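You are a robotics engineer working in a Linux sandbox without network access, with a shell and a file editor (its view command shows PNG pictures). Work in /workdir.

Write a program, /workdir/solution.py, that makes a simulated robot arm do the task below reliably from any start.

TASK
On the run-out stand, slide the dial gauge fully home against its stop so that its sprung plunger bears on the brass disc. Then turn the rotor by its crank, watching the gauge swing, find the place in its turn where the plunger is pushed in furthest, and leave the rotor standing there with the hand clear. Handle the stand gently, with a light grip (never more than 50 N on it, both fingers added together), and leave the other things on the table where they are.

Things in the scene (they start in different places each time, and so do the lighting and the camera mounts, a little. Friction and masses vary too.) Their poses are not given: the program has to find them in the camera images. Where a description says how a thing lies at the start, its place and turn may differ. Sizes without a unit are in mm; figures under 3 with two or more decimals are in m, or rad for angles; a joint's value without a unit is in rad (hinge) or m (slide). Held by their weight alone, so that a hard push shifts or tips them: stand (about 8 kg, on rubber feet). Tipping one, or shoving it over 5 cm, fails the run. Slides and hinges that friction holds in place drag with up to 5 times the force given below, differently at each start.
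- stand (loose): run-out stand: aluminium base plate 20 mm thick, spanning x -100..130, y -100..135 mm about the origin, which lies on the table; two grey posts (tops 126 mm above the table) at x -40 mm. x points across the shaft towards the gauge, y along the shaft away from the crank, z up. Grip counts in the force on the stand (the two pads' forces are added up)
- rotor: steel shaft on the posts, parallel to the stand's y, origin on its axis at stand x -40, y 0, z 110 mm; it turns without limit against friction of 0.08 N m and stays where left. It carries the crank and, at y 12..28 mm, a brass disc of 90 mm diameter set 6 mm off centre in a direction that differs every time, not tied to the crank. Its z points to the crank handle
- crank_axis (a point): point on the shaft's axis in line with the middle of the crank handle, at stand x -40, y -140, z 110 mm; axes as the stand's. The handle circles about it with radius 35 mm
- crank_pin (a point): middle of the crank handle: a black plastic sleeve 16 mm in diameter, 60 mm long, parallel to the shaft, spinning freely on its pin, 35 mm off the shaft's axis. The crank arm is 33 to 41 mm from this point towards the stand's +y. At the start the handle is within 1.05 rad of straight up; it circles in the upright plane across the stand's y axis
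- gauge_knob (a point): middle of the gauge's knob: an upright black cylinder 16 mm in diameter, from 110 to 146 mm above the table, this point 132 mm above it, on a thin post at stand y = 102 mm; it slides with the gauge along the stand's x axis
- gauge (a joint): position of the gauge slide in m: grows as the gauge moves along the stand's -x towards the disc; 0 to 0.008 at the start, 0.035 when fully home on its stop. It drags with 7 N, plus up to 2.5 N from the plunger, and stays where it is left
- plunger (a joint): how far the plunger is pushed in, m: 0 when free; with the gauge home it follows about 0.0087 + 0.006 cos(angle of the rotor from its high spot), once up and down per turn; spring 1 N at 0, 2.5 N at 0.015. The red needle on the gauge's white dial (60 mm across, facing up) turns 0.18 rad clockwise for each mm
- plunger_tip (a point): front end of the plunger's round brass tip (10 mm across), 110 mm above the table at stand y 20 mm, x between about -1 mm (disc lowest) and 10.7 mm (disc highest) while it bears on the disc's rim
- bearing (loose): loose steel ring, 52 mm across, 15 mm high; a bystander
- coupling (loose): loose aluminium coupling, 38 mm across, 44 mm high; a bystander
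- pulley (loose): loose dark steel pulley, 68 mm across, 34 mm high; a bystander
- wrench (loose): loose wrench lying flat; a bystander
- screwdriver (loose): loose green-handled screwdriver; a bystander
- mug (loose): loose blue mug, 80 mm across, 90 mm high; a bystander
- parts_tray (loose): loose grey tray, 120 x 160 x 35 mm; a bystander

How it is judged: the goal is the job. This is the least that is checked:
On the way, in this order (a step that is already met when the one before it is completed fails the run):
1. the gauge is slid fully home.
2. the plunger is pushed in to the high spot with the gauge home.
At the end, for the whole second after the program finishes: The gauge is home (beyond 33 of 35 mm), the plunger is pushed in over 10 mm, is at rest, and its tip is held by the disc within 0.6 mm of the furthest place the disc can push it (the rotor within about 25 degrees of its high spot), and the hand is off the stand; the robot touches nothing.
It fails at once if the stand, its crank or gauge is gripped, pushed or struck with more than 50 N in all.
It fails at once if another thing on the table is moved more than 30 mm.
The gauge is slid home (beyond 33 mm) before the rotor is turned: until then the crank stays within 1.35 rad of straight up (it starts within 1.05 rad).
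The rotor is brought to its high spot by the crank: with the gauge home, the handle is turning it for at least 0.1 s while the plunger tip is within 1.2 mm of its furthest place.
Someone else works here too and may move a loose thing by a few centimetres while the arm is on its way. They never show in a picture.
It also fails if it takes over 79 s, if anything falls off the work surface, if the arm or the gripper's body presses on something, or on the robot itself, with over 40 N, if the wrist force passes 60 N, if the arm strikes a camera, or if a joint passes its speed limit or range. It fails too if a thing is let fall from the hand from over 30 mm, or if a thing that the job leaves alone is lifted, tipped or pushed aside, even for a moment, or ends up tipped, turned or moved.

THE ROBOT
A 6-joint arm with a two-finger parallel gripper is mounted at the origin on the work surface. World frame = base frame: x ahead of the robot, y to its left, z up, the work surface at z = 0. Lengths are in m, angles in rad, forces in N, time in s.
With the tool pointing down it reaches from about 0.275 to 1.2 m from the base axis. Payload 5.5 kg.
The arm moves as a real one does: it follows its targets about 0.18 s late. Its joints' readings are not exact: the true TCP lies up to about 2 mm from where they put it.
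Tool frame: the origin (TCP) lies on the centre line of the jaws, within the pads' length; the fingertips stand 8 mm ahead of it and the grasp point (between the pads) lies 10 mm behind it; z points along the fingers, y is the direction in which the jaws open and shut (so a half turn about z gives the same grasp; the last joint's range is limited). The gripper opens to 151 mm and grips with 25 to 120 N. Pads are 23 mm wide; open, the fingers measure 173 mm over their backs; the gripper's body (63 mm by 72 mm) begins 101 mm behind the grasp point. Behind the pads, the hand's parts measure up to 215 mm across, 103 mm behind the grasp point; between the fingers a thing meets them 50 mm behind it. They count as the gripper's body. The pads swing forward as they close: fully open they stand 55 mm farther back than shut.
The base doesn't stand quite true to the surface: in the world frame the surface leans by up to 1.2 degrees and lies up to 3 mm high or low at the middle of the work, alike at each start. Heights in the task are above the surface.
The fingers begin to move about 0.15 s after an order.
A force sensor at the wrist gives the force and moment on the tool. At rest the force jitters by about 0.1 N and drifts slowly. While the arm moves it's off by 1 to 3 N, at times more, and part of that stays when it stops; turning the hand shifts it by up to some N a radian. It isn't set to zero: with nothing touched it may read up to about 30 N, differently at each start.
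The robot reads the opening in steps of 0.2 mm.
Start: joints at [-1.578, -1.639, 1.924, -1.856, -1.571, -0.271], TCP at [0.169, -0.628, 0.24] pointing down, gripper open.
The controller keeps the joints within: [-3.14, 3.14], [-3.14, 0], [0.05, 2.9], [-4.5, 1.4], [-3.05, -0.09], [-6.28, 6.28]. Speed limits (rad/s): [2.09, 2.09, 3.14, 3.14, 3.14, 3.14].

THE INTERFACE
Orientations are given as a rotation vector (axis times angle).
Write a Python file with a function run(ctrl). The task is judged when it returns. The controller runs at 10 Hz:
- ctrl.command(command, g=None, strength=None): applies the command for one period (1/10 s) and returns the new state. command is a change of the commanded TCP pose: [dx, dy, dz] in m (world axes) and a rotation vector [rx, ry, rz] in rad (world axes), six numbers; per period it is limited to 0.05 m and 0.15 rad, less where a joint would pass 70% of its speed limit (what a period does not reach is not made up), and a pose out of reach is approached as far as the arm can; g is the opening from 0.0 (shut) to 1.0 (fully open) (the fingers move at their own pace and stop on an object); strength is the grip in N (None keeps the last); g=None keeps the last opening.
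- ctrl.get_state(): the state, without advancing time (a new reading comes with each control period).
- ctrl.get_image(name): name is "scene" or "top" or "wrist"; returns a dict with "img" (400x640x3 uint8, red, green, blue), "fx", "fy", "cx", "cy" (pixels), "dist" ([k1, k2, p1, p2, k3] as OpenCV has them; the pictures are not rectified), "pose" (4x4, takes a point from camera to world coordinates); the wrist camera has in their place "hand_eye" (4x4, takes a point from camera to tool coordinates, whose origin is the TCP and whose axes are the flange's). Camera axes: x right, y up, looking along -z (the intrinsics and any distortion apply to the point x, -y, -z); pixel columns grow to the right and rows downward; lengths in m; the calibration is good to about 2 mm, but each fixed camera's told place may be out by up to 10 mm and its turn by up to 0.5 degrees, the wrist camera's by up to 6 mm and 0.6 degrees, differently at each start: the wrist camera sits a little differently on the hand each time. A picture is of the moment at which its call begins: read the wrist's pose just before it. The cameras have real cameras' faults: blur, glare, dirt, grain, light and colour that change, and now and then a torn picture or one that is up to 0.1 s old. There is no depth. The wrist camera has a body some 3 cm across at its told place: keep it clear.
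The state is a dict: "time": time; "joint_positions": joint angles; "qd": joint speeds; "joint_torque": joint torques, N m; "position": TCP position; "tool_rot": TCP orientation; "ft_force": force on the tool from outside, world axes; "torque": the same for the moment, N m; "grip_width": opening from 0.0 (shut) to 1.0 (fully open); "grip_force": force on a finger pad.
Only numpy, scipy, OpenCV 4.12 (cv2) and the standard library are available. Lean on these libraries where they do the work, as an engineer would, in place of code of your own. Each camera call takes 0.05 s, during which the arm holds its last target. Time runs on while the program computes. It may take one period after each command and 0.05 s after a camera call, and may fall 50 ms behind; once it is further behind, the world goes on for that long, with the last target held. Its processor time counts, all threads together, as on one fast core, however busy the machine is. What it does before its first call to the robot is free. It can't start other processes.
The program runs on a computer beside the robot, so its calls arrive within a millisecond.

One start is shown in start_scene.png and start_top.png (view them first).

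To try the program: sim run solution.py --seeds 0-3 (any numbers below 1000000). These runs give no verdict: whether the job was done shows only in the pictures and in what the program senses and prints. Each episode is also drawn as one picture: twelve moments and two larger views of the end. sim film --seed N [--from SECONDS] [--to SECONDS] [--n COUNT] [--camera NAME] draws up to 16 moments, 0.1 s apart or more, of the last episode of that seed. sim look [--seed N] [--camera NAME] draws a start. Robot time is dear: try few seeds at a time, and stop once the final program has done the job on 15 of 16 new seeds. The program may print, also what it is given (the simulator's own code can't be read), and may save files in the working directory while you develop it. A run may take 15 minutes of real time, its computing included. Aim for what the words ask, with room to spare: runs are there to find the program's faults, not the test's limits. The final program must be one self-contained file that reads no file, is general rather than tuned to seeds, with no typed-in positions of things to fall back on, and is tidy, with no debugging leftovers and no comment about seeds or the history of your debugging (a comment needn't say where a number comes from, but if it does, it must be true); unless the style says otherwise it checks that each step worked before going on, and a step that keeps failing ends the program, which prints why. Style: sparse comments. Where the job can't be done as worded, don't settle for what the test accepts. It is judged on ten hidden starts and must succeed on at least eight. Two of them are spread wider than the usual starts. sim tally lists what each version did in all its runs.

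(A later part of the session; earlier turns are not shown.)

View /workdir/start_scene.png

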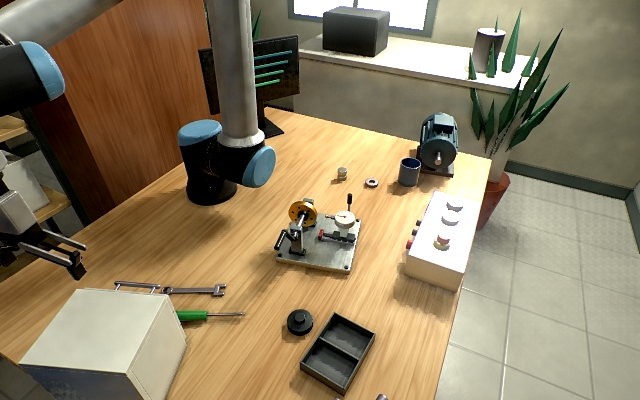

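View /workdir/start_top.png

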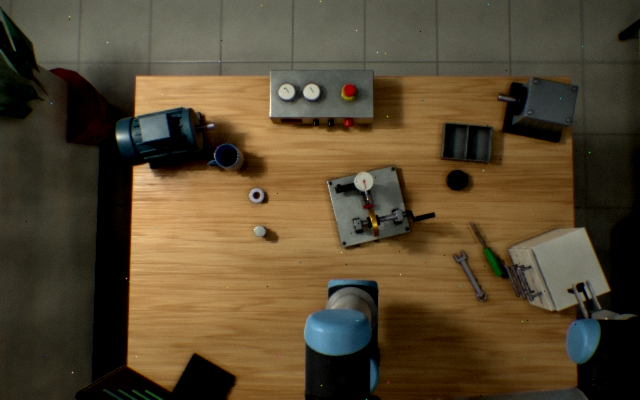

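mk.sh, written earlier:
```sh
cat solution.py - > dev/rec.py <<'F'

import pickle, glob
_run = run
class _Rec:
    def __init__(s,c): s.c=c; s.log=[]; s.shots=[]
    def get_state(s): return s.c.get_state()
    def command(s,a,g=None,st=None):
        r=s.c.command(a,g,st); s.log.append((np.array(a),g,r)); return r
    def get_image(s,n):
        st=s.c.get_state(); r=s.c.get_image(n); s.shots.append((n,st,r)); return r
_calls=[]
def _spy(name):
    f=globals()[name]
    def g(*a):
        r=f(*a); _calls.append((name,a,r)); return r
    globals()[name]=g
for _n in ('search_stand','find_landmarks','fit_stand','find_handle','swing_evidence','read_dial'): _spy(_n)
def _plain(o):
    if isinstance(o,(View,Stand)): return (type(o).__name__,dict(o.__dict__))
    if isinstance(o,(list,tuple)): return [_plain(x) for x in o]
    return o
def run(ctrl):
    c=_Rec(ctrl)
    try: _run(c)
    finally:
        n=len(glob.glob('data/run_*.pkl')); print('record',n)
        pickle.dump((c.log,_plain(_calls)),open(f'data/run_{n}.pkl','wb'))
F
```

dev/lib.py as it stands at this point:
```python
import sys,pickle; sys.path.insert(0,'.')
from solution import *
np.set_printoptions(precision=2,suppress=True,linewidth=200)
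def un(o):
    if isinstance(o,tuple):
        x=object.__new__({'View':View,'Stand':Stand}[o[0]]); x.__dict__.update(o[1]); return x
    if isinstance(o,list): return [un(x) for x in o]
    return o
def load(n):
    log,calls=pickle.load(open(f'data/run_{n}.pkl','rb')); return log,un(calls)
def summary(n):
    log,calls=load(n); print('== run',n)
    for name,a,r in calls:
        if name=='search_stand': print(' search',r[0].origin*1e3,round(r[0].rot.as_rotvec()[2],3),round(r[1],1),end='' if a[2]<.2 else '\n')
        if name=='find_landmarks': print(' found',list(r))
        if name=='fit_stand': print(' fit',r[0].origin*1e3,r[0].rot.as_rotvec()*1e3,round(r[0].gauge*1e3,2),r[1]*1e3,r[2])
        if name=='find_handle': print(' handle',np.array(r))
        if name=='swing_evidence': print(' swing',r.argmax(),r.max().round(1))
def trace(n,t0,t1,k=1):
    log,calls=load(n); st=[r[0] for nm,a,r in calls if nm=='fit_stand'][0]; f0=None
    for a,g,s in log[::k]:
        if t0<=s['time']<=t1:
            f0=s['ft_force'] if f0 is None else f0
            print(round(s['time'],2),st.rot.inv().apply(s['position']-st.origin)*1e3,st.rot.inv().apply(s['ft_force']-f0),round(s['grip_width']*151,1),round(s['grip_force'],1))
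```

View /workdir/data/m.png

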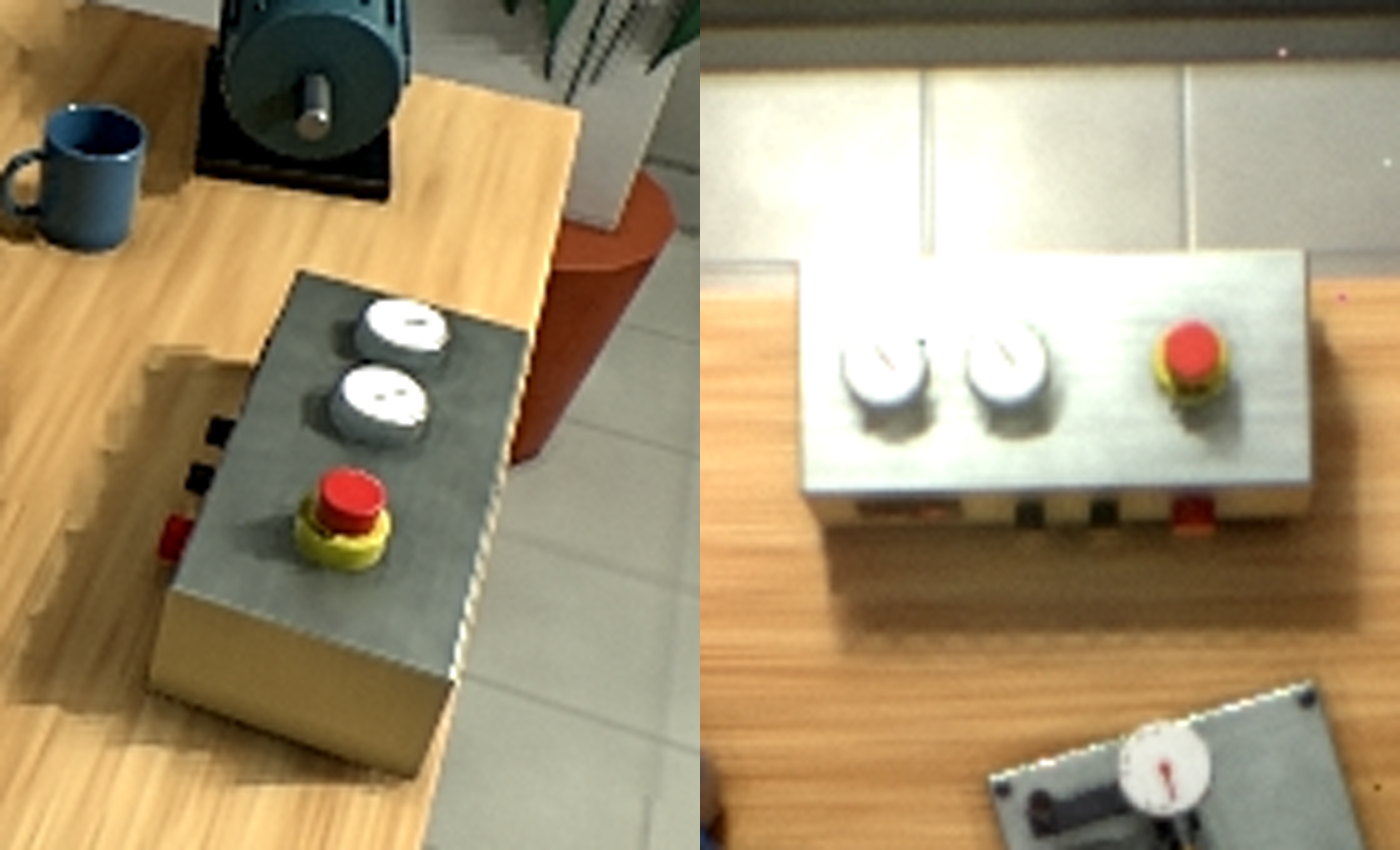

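```bash
cd /workdir; python3 - <<'E'
from dev.lib import *
d=pickle.load(open('data/p0.pkl','rb'))
sc=View(d['scene'],None); tp=View(d['top'],None)
for a,b in [((415,257.6),(362,116.6)),((450.4,238),(338.4,90))]:
  print(least_squares(lambda p:np.r_[sc.project(p)-a,tp.project(p)-b],[.8,0,.1]).x*1e3)
E
sim run dev/rec.py --seeds 1-2; python3 -c "
from dev.lib import *
summary(2);summary(3)"
```

```text
[781.47 -49.49  67.77]
[858.31  27.17 114.5 ]
seed 1: stopped at 50.62 s: the program stopped with an error, or used up its computing time (50.62 s, 0.42 s of it while the program computed)
  peaks (forces smoothed over 0.04 s; joint_speed as a share of its limit): {'wrist_N': 18.27, 'joint_speed': 0.49}
  printed:
    Traceback (most recent call last):
      File "/workdir/dev/rec.py", line 646, in run
        pickle.dump((c.log,_plain(_calls)),open(f'data/run_{n}.pkl','wb'))
        ~~~~~~~~~~~^^^^^^^^^^^^^^^^^^^^^^^^^^^^^^^^^^^^^^^^^^^^^^^^^^^^^^^
    OSError: [Errno 27] File too large
      7.8 s  stand found, gauge at 5.2 mm, crank at -0.40 rad
     18.4 s  pushed the knob with 17 N, stop felt
     20.7 s  gauge at 34.3 mm, dial reads 3.61 mm
     23.7 s  the stand is not where it was
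     25.7 s  gauge at 34.3 mm, dial reads 3.64 mm
     50.2 s  gauge at 34.7 mm, dial reads 14.50 mm
     50.2 s  done: the rotor stands on its high spot
    record 2
seed 2: stopped at 51.37 s: the program stopped with an error, or used up its computing time (51.37 s, 0.37 s of it while the program computed)
  peaks (forces smoothed over 0.04 s; joint_speed as a share of its limit): {'wrist_N': 18.1, 'joint_speed': 0.5}; upsets: ['stand was moved 19 mm at 11.0 s']
  printed:
    Traceback (most recent call last):
      File "/workdir/dev/rec.py", line 646, in run
        pickle.dump((c.log,_plain(_calls)),open(f'data/run_{n}.pkl','wb'))
        ~~~~~~~~~~~^^^^^^^^^^^^^^^^^^^^^^^^^^^^^^^^^^^^^^^^^^^^^^^^^^^^^^^
    OSError: [Errno 27] File too large
      7.9 s  stand found, gauge at 0.2 mm, crank at 0.19 rad
     11.5 s  the stand is not where it was
     13.5 s  gauge at 0.2 mm, dial reads 0.25 mm
     24.6 s  pushed the knob with 17 N, stop felt
     26.9 s  gauge at 34.6 mm, dial reads 4.22 mm
     51.0 s  gauge at 34.7 mm, dial reads 14.53 mm
     51.0 s  done: the rotor stands on its high spot
    record 3
seed 1 drawn, picture: /workdir/pics/film_7_1.png
seed 2 drawn, picture: /workdir/pics/film_7_2.png
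2 run
Traceback (most recent call last):
  File "<string>", line 3, in <module>
    summary(2);summary(3)
    ~~~~~~~^^^
  File "/workdir/dev/lib.py", line 12, in summary
    log,calls=load(n); print('== run',n)
              ~~~~^^^
  File "/workdir/dev/lib.py", line 10, in load
    log,calls=pickle.load(open(f'data/run_{n}.pkl','rb')); return log,un(calls)
              ~~~~~~~~~~~^^^^^^^^^^^^^^^^^^^^^^^^^^^^^^^^
_pickle.UnpicklingError: pickle data was truncated
```

```bash
cd /workdir; rm data/run_*; python3 - <<'E'
s=open('dev/mk.sh').read()
s=s.replace("import pickle, glob","import pickle, glob, gzip")
s=s.replace("        n=len(","""        for nm,a,r in _calls:
            if nm=='swing_evidence':
                for _,v in a[0]:
                    u,w=v.project(a[1].world(a[1].hub)).astype(int); im=np.zeros_like(v.img)
                    im[max(w-45,0):w+45,u-45:u+45]=v.img[max(w-45,0):w+45,u-45:u+45]; v.img=im
        n=len(""").replace("open(f'data/run_{n}.pkl','wb'))","f:=gzip.open(f'data/run_{n}.pkl','wb',1)); f.close()")
s=s.replace("n=len(glob.glob('data/run_*.pkl'))","n=int(abs(c.log[0][2]['ft_force'][0])*1e4)%1000").replace("s.shots.append((n,st,r)); ","")
open('dev/mk.sh','w').write(s)
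s=open('dev/lib.py').read().replace("import sys,","import gzip,sys,").replace("load(open(","load(gzip.open(")
open('dev/lib.py','w').write(s)
E
sh dev/mk.sh; sim run dev/rec.py --seeds 9-12
```

View /workdir/pics/film_7_2.png

```text
seed 9: ran (50.98 s, 0.68 s of it while the program computed)
  peaks (forces smoothed over 0.04 s; joint_speed as a share of its limit): {'wrist_N': 20.26, 'joint_speed': 0.48}; upsets: ['stand was moved 22 mm at 10.8 s']
  printed:
      7.7 s  stand found, gauge at 6.0 mm, crank at 0.41 rad
     11.3 s  the stand is not where it was
     13.3 s  gauge at 5.7 mm, dial reads 0.08 mm
     23.3 s  pushed the knob with 20 N, stop felt
     25.6 s  gauge at 34.8 mm, dial reads 7.28 mm
     49.0 s  gauge at 35.0 mm, dial reads 14.61 mm
     49.0 s  done: the rotor stands on its high spot
    record 817
seed 10: ran (19.78 s, 0.33 s of it while the program computed)
  peaks (forces smoothed over 0.04 s; joint_speed as a share of its limit): {'wrist_N': 2.29, 'joint_speed': 0.5}
  printed:
      7.8 s  the views of the stand disagree; looking again
     12.9 s  the views of the stand disagree; looking again
     18.1 s  the views of the stand disagree; looking again
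     18.1 s  stopped: the stand could not be located with the wrist camera
    record 249
seed 11: ran (19.82 s, 0.17 s of it while the program computed)
  peaks (forces smoothed over 0.04 s; joint_speed as a share of its limit): {'wrist_N': 2.3, 'joint_speed': 0.51}
  printed:
      7.9 s  the views of the stand disagree; looking again
     13.1 s  the views of the stand disagree; looking again
     18.1 s  the views of the stand disagree; looking again
     18.1 s  stopped: the stand could not be located with the wrist camera
    record 475
seed 12: ran (46.93 s, 0.53 s of it while the program computed)
  peaks (forces smoothed over 0.04 s; joint_speed as a share of its limit): {'wrist_N': 19.09, 'joint_speed': 0.5}
  printed:
      7.7 s  stand found, gauge at 4.8 mm, crank at -0.36 rad
     18.8 s  pushed the knob with 18 N, stop felt
     21.1 s  gauge at 34.9 mm, dial reads 4.83 mm
     45.0 s  gauge at 35.5 mm, dial reads 14.64 mm
     45.0 s  done: the rotor stands on its high spot
    record 841
seed 9 drawn, picture: /workdir/pics/film_11_9.png
seed 10 drawn, picture: /workdir/pics/film_11_10.png
seed 11 drawn, picture: /workdir/pics/film_11_11.png
seed 12 drawn, picture: /workdir/pics/film_11_12.png
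4 run
```

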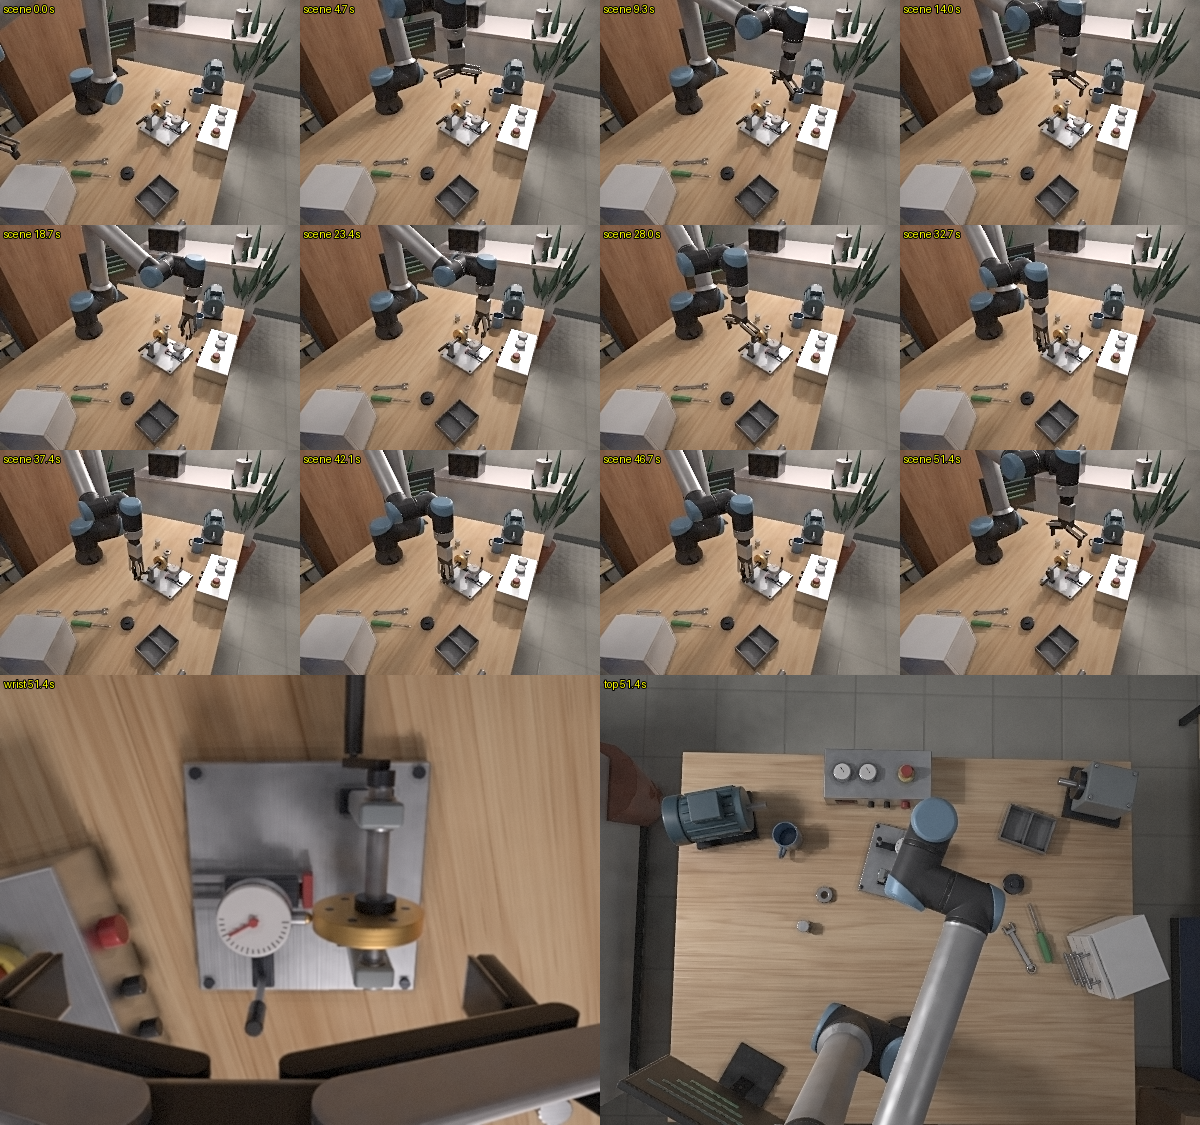

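```bash
cd /workdir; python3 -c "
from dev.lib import *
for n in (817,249,475,841): summary(n)
trace(817,17,24,2);trace(817,27,48,3)
rows=[]
for n in (817,249,475,841):
  c=load(n)[1]; ims=[]
  for nm,a,r in [x for x in c if x[0]=='find_landmarks'][:3]:
    im=a[0].img[...,::-1].copy()
    for p in r.values(): cv2.circle(im,tuple(np.rint(p).astype(int)),10,(0,255,0))
    ims.append(im)
  rows.append(np.hstack(ims))
cv2.imwrite('data/m.png',np.vstack(rows))
"
```

View /workdir/data/m.png

```text
== run 817
 search [496. -60.   0.] 0.158 8.5
 search [487.07 -67.5    0.  ] 0.171 7.2 found [0, 1, 2, 3, 4]
 search [480.82 -66.55   0.  ] 0.183 4.9 found [0, 2, 4]
 search [482.06 -62.25   0.  ] 0.183 7.4 found [0, 1, 2, 3, 4]
 fit [486.53 -65.55  -1.41] [ -6.06 -13.2  171.93] 6.0 [-0.74  1.24  6.13 -5.28  4.44 -5.54] [0.16 0.14 0.16 0.06 0.03 0.35 0.2  0.6  0.42 0.38 0.18 0.41 0.05]
 handle [0.41 0.53]
 found []
 search [466.23 -77.2   -1.63] 0.172 6.9 found [0, 1, 2, 3, 4]
 fit [467.46 -77.28  -1.59] [ -6.06 -13.2  172.85] 5.7 [-0.74  1.25  6.12 -5.28  4.44 -5.54] [0.16 0.71 0.7  0.17 0.53]
 found [1, 3, 4]
 found [1, 3, 4]
 search [467.46 -77.28  -1.59] 0.173 6.9 found [0, 1, 2, 3, 4]
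 fit [467.7  -77.07  -1.57] [ -6.06 -13.2  173.19] 34.78 [-0.74  1.25  6.13 -5.28  4.44 -5.54] [0.16 0.35 0.31 0.18 0.36]
 found [0, 2]
 swing 124 14.1
 swing 124 16.2
 search [467.7  -77.07  -1.57] 0.173 6.8 found [0, 1, 2, 3, 4]
 fit [467.7  -76.99  -1.55] [ -6.07 -13.2  173.47] 35.02 [-0.74  1.25  6.13 -5.28  4.44 -5.54] [0.07 0.25 0.47 0.11 0.46]
== run 249
 search [536. -16.   0.] -0.217 8.3
 search [536. -16.   0.] -0.192 7.3 found [0, 1, 2, 3, 4]
 search [543.85 -17.52   0.  ] -0.192 5.9 found [0, 2, 4]
 search [539.61 -28.92   0.  ] -0.192 7.0 found [0, 1, 2, 3, 4]
 fit [537.45 -21.63  -0.53] [  -2.86  -14.84 -199.05] 4.57 [ 5.25  2.64 12.22  0.11 -1.03 -4.52] [0.21 0.09 0.2  0.28 0.08 0.46 0.21 0.59 0.23 0.08 0.34 0.13 0.07]
 handle [-0.01  0.54]
 search [539.61 -28.92   0.  ] -0.192 6.9 found [0, 1, 2, 3, 4]
 search [541.89 -17.14   0.  ] -0.179 6.0 found [0, 2, 4]
 search [534.02 -15.72   0.  ] -0.192 7.1 found [0, 1, 2, 3, 4]
 fit [537.35 -21.65  -0.63] [  -3.05  -14.51 -200.45] 4.72 [ 5.09  2.44 12.05  0.68 -1.19 -4.89] [0.15 0.21 0.43 0.42 0.01 0.58 0.05 0.72 0.27 0.1  0.4  0.22 0.12]
 handle [-0.01  0.54]
 search [534.02 -15.72   0.  ] -0.192 7.1 found [0, 1, 2, 3, 4]
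 search [543.84 -17.62   0.  ] -0.192 5.9 found [0, 2, 4]
 search [539.59 -29.02   0.  ] -0.192 7.0 found [0, 1, 2, 3, 4]
 fit [537.5  -21.72  -0.51] [  -2.94  -15.21 -197.98] 4.49 [ 5.44  2.24 12.15  0.84 -0.77 -3.27] [0.25 0.06 0.21 0.18 0.12 0.44 0.17 0.64 0.2  0.05 0.4  0.11 0.05]
 handle [-0.02  0.54]
== run 475
 search [524.  44.   0.] -0.267 6.5
 search [531.72  41.89   0.  ] -0.267 7.5 found [0, 1, 2, 3, 4]
 search [540.32  58.2    0.  ] -0.317 5.7 found [2, 4]
 search [544.53  50.83   0.  ] -0.267 7.6 found [0, 1, 2, 4]
 search [544.   48.9   0. ] -0.267 7.8 found [0, 1, 2, 4]
 search [535.93  57.33   0.  ] -0.304 5.6 found [2, 4]
 search [531.72  41.89   0.  ] -0.267 7.7 found [0, 1, 2, 3, 4]
 search [531.72  41.89   0.  ] -0.267 7.5 found [0, 1, 2, 3, 4]
 search [540.32  58.2    0.  ] -0.317 5.7 found [2, 4]
 search [544.53  50.83   0.  ] -0.267 7.6 found [0, 1, 2, 4]
== run 841
 search [484.  -8.   0.] -0.192 9.4
 search [482.86 -13.89   0.  ] -0.179 8.7 found [0, 1, 2, 3, 4]
 search [484.11 -18.18   0.  ] -0.179 6.8 found [0, 2, 4]
 search [481.79 -19.79   0.  ] -0.179 8.6 found [0, 1, 2, 3, 4]
 fit [482.43 -16.53  -1.17] [  -3.66   -9.96 -185.08] 4.76 [ 1.21 -0.58  4.21  0.89 -2.5  -2.44] [0.11 0.06 0.08 0.12 0.08 0.16 0.28 0.44 0.45 0.31 0.13 0.48 0.1 ]
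 handle [-0.36  0.58]
 found [1, 3]
 found [1, 3]
 search [482.43 -16.53  -1.17] -0.185 8.0 found [0, 1, 2, 3, 4]
 fit [482.43 -17.11  -1.14] [  -3.66   -9.96 -185.41] 34.87 [ 1.21 -0.58  4.2   0.89 -2.5  -2.44] [0.08 0.13 0.49 0.3  0.09]
 found [0, 2]
 swing 215 14.6
 swing 214 14.3
 search [480.47 -16.74  -1.16] -0.185 7.8 found [0, 1, 2, 3, 4]
 fit [482.43 -17.19  -1.14] [  -3.65   -9.97 -184.35] 35.49 [ 1.21 -0.58  4.2   0.89 -2.5  -2.44] [0.14 0.18 0.37 0.39 0.03]
17.05 [ 63.38  93.72 129.03] [0. 0. 0.] 114.5 0.0
17.25 [ 63.38  93.73 129.03] [-0.16 -0.02  0.03] 94.1 0.0
17.45 [ 63.36  93.74 129.02] [-0.03 -0.41  0.17] 74.0 0.0
17.65 [ 63.4   93.71 129.05] [-0.11 -0.19  0.33] 53.9 0.0
17.85 [ 63.39  93.73 129.06] [ 0.1  -0.12  0.4 ] 40.0 0.0
18.05 [ 63.41  93.7  129.1 ] [-0.18 -0.11  0.55] 40.0 0.0
18.4 [ 62.7   93.74 128.59] [ 0.17 -0.17  0.43] 40.0 0.0
18.6 [ 60.6  93.7 127.1] [0.38 0.14 0.22] 40.0 0.0
18.8 [ 58.25  93.74 125.46] [ 0.22 -0.03  0.35] 40.0 0.0
19.0 [ 55.84  93.74 123.78] [0.11 0.08 0.25] 40.0 0.0
19.2 [ 54.04  93.72 122.53] [5.26 2.25 5.07] 40.0 2.6
19.4 [ 52.98  93.65 122.31] [12.46  4.7   7.99] 40.0 6.1
19.6 [ 50.69  93.71 122.31] [12.18  3.98  8.06] 40.0 6.1
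19.8 [ 48.24  93.77 122.35] [12.45  2.67  7.15] 40.0 6.1
20.0 [ 45.79  93.84 122.36] [12.16  1.66  6.21] 40.0 6.1
20.2 [ 43.39  93.85 122.37] [12.48  1.04  6.29] 40.0 6.1
20.4 [ 41.02  93.87 122.37] [12.07  1.04  6.67] 40.0 6.1
20.6 [ 38.63  93.88 122.4 ] [12.23  0.6   6.52] 40.0 6.1
20.8 [ 36.22  93.93 122.4 ] [12.45  0.57  6.53] 40.0 6.1
21.0 [ 33.85  93.93 122.42] [12.36  0.31  6.63] 40.0 6.1
21.2 [ 31.51  93.93 122.42] [13.49  0.43  5.76] 40.0 6.7
21.4 [ 29.69  93.96 122.42] [13.37  0.46  6.79] 40.0 6.7
21.6 [ 29.    93.99 122.4 ] [13.53  0.59  6.58] 40.0 6.7
21.8 [ 28.49  93.95 122.41] [13.71  0.65  7.14] 40.0 6.8
22.0 [ 28.03  93.98 122.42] [13.66  0.48  7.15] 40.0 6.8
22.2 [ 27.54  94.01 122.41] [13.63  0.38  7.17] 40.0 6.8
22.4 [ 27.02  94.   122.39] [13.66  0.27  7.2 ] 40.0 6.8
22.6 [ 26.58  93.99 122.45] [13.95  0.02  7.16] 40.0 6.9
22.8 [ 26.05  93.98 122.4 ] [13.87 -0.1   7.34] 40.0 6.9
23.0 [ 25.54  94.02 122.35] [13.73  0.15  7.66] 40.0 6.9
23.2 [ 25.24  94.02 122.46] [17.3  -0.59  4.89] 40.0 8.7
23.4 [ 25.09  94.04 122.5 ] [19.85 -0.45  1.86] 40.0 10.0
23.6 [ 25.78  94.15 122.82] [ 6.96 -4.45 -3.48] 40.0 3.6
23.8 [ 28.99  94.68 123.77] [ 0.05  0.13 -0.15] 40.0 0.0
24.0 [ 31.54  94.75 129.73] [ 0.38 -0.11 -1.52] 40.0 0.0
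27.01 [ -46.39 -152.15  190.1 ] [0. 0. 0.] 151.0 0.0
27.31 [ -46.39 -152.26  189.92] [-0.23  0.31  0.72] 151.0 0.0
27.61 [ -46.31 -152.34  178.82] [ 0.48 -0.52  0.25] 151.0 0.0
27.91 [ -46.37 -152.31  155.83] [-0.26  0.07 -0.31] 151.0 0.0
28.21 [ -46.46 -152.14  137.22] [ 0.07 -0.21 -0.35] 151.0 0.0
28.51 [ -46.42 -152.2   134.31] [ 0.16 -0.09  0.46] 151.0 0.0
28.96 [ -46.39 -152.21  134.17] [0.33 0.17 0.31] 151.0 0.0
29.26 [ -46.39 -152.25  134.2 ] [ 0.35 -0.31 -0.23] 124.7 0.0
29.56 [ -46.44 -152.23  134.14] [ 0.29 -0.12 -0.09] 94.1 0.0
29.86 [ -46.42 -152.22  134.14] [ 0.11 -0.1   0.36] 63.8 0.0
30.16 [ -46.44 -152.21  134.16] [0.02 0.08 0.22] 40.0 0.0
30.46 [ -46.41 -152.21  134.17] [ 0.18 -0.14  0.53] 40.0 0.0
30.76 [ -46.4  -152.22  134.18] [ 0.38 -0.19  0.32] 24.1 0.0
31.06 [ -46.4  -152.22  134.17] [0.1  0.01 0.19] 21.1 0.0
31.36 [ -46.39 -152.18  134.14] [0.19 0.13 0.32] 18.1 0.0
31.66 [ -46.69 -152.22  134.09] [-2.77 -0.18  0.81] 15.6 3.6
32.01 [ -46.82 -152.24  134.18] [-0.31 -0.58  0.36] 15.1 12.4
32.46 [ -50.21 -152.2   135.47] [ 2.87  0.14 -0.42] 15.1 12.5
32.91 [ -58.42 -152.25  137.16] [3.49 2.21 3.01] 15.1 12.9
33.36 [ -67.28 -152.28  136.79] [1.33 3.17 6.4 ] 15.1 13.3
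33.81 [ -75.91 -152.28  134.26] [-0.7   2.86  7.41] 15.1 13.3
34.26 [ -83.59 -152.2   129.66] [-1.    1.87  5.03] 15.1 13.1
34.71 [ -89.83 -152.06  123.16] [-1.82  1.52  4.12] 15.1 13.0
35.16 [ -94.16 -152.01  115.36] [-2.56  0.49  3.03] 15.1 12.9
35.61 [ -96.37 -152.01  106.79] [-2.83  0.53  2.15] 15.1 12.8
36.06 [ -96.3  -151.9    97.87] [-2.23  0.89  1.86] 15.1 12.7
36.51 [ -94.03 -151.85   89.28] [-3.2   0.14  1.62] 15.1 12.7
36.96 [ -89.67 -151.9    81.63] [-3.41 -0.28  1.12] 15.1 12.6
37.41 [ -83.55 -151.88   75.25] [-3.65 -0.57  0.08] 15.1 12.6
37.86 [ -76.02 -151.84   70.65] [-3.85 -1.35 -1.14] 15.1 12.5
38.31 [ -67.6  -151.84   68.07] [-4.22 -2.04 -2.15] 15.1 12.3
38.76 [ -58.8  -151.91   67.7 ] [-3.83 -3.18 -4.18] 15.1 12.2
39.21 [ -50.16 -151.95   69.51] [-2.82 -3.04 -6.06] 15.1 12.1
39.66 [ -42.22 -151.96   73.45] [-1.8  -2.85 -5.73] 15.1 12.1
40.11 [ -35.48 -152.04   79.34] [-0.66 -2.14 -5.96] 15.1 12.1
40.56 [ -30.47 -152.09   86.73] [ 0.93 -1.38 -5.78] 15.1 12.1
41.01 [ -27.51 -152.14   95.15] [ 1.2  -1.23 -5.15] 15.1 12.2
41.46 [ -26.77 -152.23  104.02] [ 1.8  -0.63 -4.23] 15.1 12.3
41.91 [ -28.38 -152.25  112.75] [ 2.65 -0.52 -3.32] 15.1 12.3
42.36 [ -32.06 -152.3   120.88] [ 3.61  0.48 -2.89] 15.1 12.5
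42.81 [ -37.67 -152.29  127.72] [ 4.44  1.15 -1.01] 15.1 12.6
43.26 [ -44.3  -152.32  132.69] [4.04 1.72 0.22] 15.1 12.8
43.71 [ -46.97 -152.33  134.13] [ 3.16  0.9  -0.16] 15.1 12.7
44.15 [ -46.72 -152.3   134.05] [-1.24  2.2   3.88] 15.1 13.2
44.45 [ -42.42 -152.27  131.64] [-1.72  1.69  3.48] 15.1 13.1
44.75 [ -35.97 -152.29  126.31] [-1.75  0.37  1.49] 15.1 13.0
45.05 [ -30.83 -152.26  119.3 ] [-2.29  0.03  1.44] 15.1 12.9
45.35 [ -27.62 -152.23  111.17] [-2.11 -0.17  2.1 ] 15.1 13.0
45.65 [ -26.53 -152.25  102.5 ] [-2.19  0.63  2.65] 15.1 13.0
45.95 [ -27.62 -152.26   93.92] [-1.65  0.5   2.86] 15.1 13.0
46.25 [ -30.55 -152.18   86.18] [-1.05  1.69  2.77] 15.1 13.0
46.55 [ -32.46 -152.2    83.02] [-0.52  0.68  2.79] 15.1 13.0
46.85 [ -32.71 -152.12   82.72] [ 0.22  0.07 -0.13] 21.4 0.0
47.15 [ -32.81 -152.01   83.16] [ 0.13  0.19 -0.47] 69.5 0.0
47.45 [ -32.28 -152.42  114.99] [ 0.1  -0.39 -0.04] 117.5 0.0
47.75 [ -31.03 -153.49  180.58] [0.66 0.55 0.71] 151.0 0.0
```

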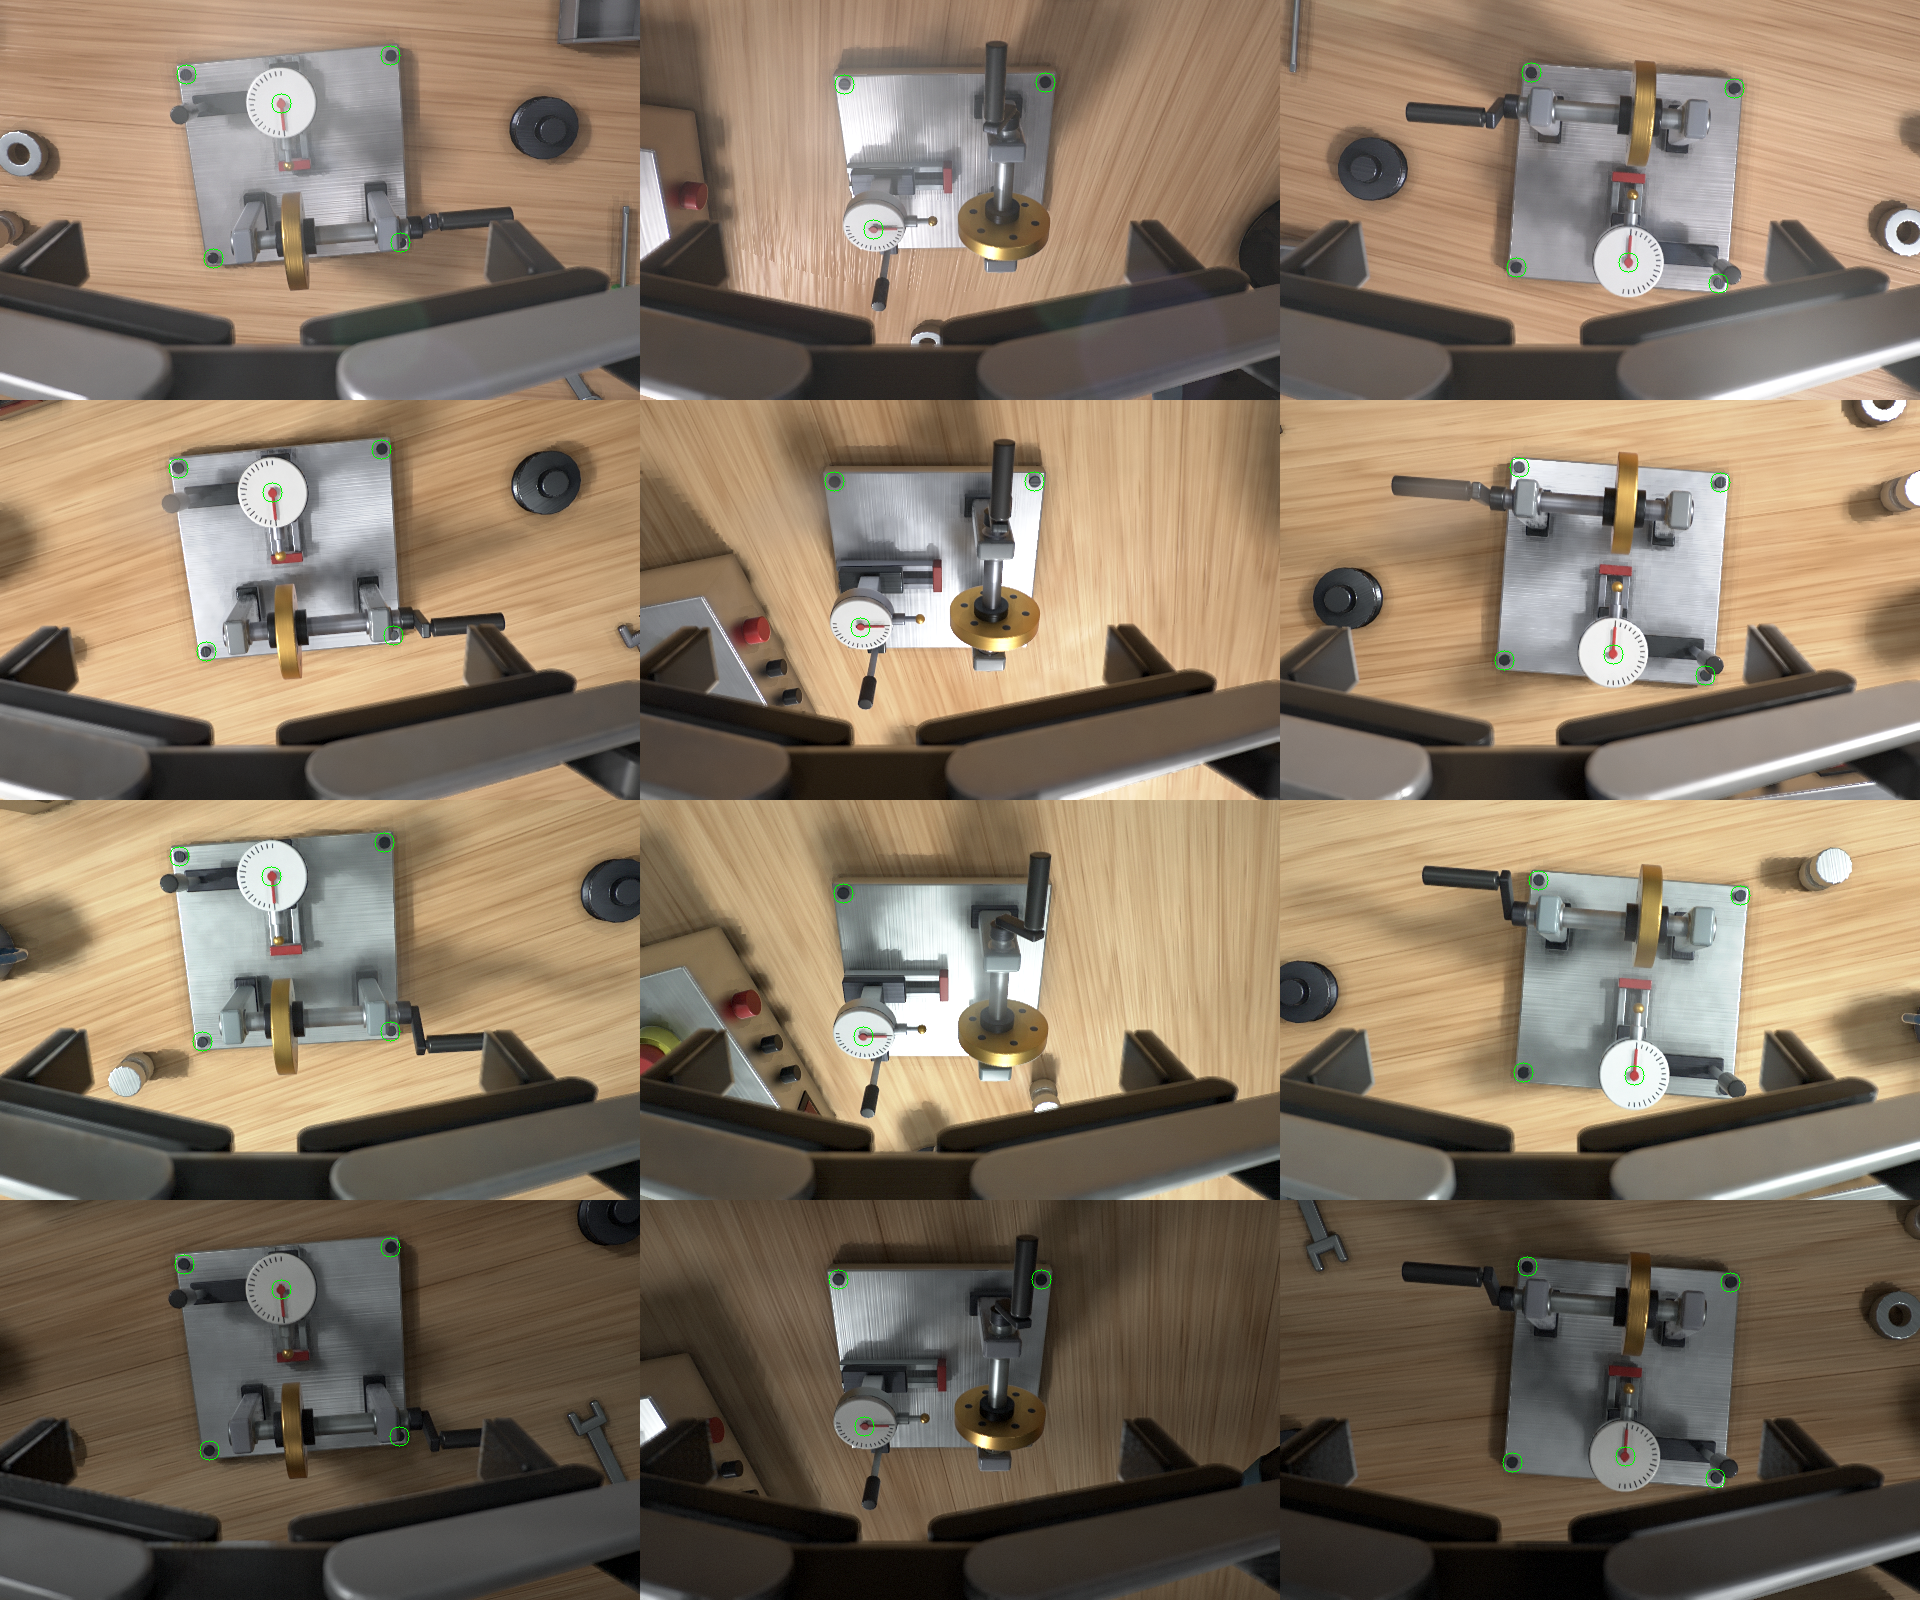

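```bash
cd /workdir; cat > dev/joint.py <<'E'
from dev.lib import *
G=[]
for n in (817,249,475,841):
    c=load(n)[1]; L=[(a[0],r) for nm,a,r in c if nm=='find_landmarks']
    L=L[:3] if n==817 else L[:5] if n==841 else L
    st=[r[0] for nm,a,r in c if nm=='search_stand'][1]; G.append((L,st))
O,yaw,out=pickle.load(open('data/p1.pkl','rb'));g=Stand(O,Rot.from_euler('z',yaw)); S=[]
for s,o in out[:7]:
    v=View(o['wrist'],s); r,sc=search_stand(v,g,.08,.4,.002); S.append((v,find_landmarks(v,r,.007,.012)))
g=Stand(np.array([.5135,-.0095,-.001]),Rot.from_rotvec([-.004,-.012,.273]),.005)
for s,o in pickle.load(open('data/p2.pkl','rb'))[2][:2]:
    v=View(o['wrist'],s); S.append((v,find_landmarks(v,g,.012,.012)))
G.append((S,g))
for L,_ in G:
    for v,_ in L: v.f0=v.focal.copy()
    print(v.focal,v.centre,v.dist)
def res(x,ff):
    o=[];pr=[]
    for k,(L,st) in enumerate(G):
        y=x[5+14*k:19+14*k]
        M=np.array([[a,b,.022] for a in (.015-x[0],.015+x[0]) for b in (.0175-x[1],.0175+x[1])]+[[y[12],x[3],x[2]]])
        P=y[:3]+Rot.from_rotvec(y[3:6]).apply(M)
        for v,f in L:
            v.focal=v.f0*(1+ff*(y[13]+x[4])); o.append(v.project(P[list(f)],y[6:12])-list(f.values()))
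        pr+=[y[6:9]/.004*.2,y[9:12]/.007*.2,[y[13]/.005*.2]]
    return np.r_[np.vstack(o).ravel(),np.concatenate(pr),x[4]]
x0=np.r_[.105,.11,.122,.02,0,np.concatenate([np.r_[st.origin,st.rot.as_rotvec(),np.zeros(6),.09,0] for _,st in G])]
for ff in (0,1):
    x=least_squares(res,x0,loss='soft_l1',f_scale=.3,x_scale=.01,args=(ff,),max_nfev=30).x
    r=least_squares(res,x,loss='cauchy',f_scale=.3,x_scale=.01,args=(ff,),max_nfev=30);print(r.cost,np.median(abs(r.fun)),r.x[:5]*1e3);print(r.x[5:].reshape(-1,14)*1e3)
E
python3 -m dev.joint
```

```text
[489.59 489.59] [316.41 177.19] [0. 0. 0. 0. 0.]
[489.59 489.59] [316.41 177.19] [0. 0. 0. 0. 0.]
[489.59 489.59] [316.41 177.19] [0. 0. 0. 0. 0.]
[489.59 489.59] [316.41 177.19] [0. 0. 0. 0. 0.]
[489.59 489.59] [316.41 177.19] [0. 0. 0. 0. 0.]
3.5286367165438772 0.0833211830787089 [103.41 107.84 123.35  19.7    0.  ]
[[ 486.5   -65.88   -2.55   -6.67  -12.72  170.38   -0.4     0.19   -1.95   -3.06    5.1    -6.96   86.7     0.  ]
 [ 537.26  -21.94   -2.06   -3.86  -12.73 -206.38    5.72    1.9     3.76    1.96    0.23  -11.6    88.      0.  ]
 [ 538.39   45.47   -2.22   -3.55  -11.93 -278.64    1.97    2.81    3.32    4.31   12.67   -4.68   92.78    0.  ]
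 [ 482.25  -16.8    -2.95   -5.06   -9.82 -191.54    1.7    -1.33   -4.21    3.     -1.4    -8.56   88.02    0.  ]
 [ 513.48   -9.75   -2.54   -5.98  -15.44  269.16    5.85    1.68    0.04    4.37    1.95  -15.02   87.75    0.  ]]
3.4815263462803863 0.08262924132301208 [103.33 107.74 123.25  19.73   1.74]
[[ 486.5   -65.91   -2.51   -6.51  -12.84  170.42   -0.4     0.23   -1.57   -3.14    5.09   -6.9    86.68   -0.25]
 [ 537.25  -21.96   -2.05   -3.78  -12.88 -206.68    5.73    1.93    4.25    1.92    0.28  -11.89   87.98    0.03]
 [ 538.38   45.45   -2.17   -3.31  -11.96 -278.65    1.97    2.82    2.83    4.31   12.67   -4.67   92.71   -1.94]
 [ 482.24  -16.8    -2.81   -4.32   -9.72 -191.2     1.98   -1.24   -2.72    2.8    -0.86   -8.36   87.96    2.18]
 [ 513.48   -9.74   -2.5    -5.5   -15.4   269.01    5.94    1.72    0.5     4.31    2.18  -15.06   87.7     0.03]]
```

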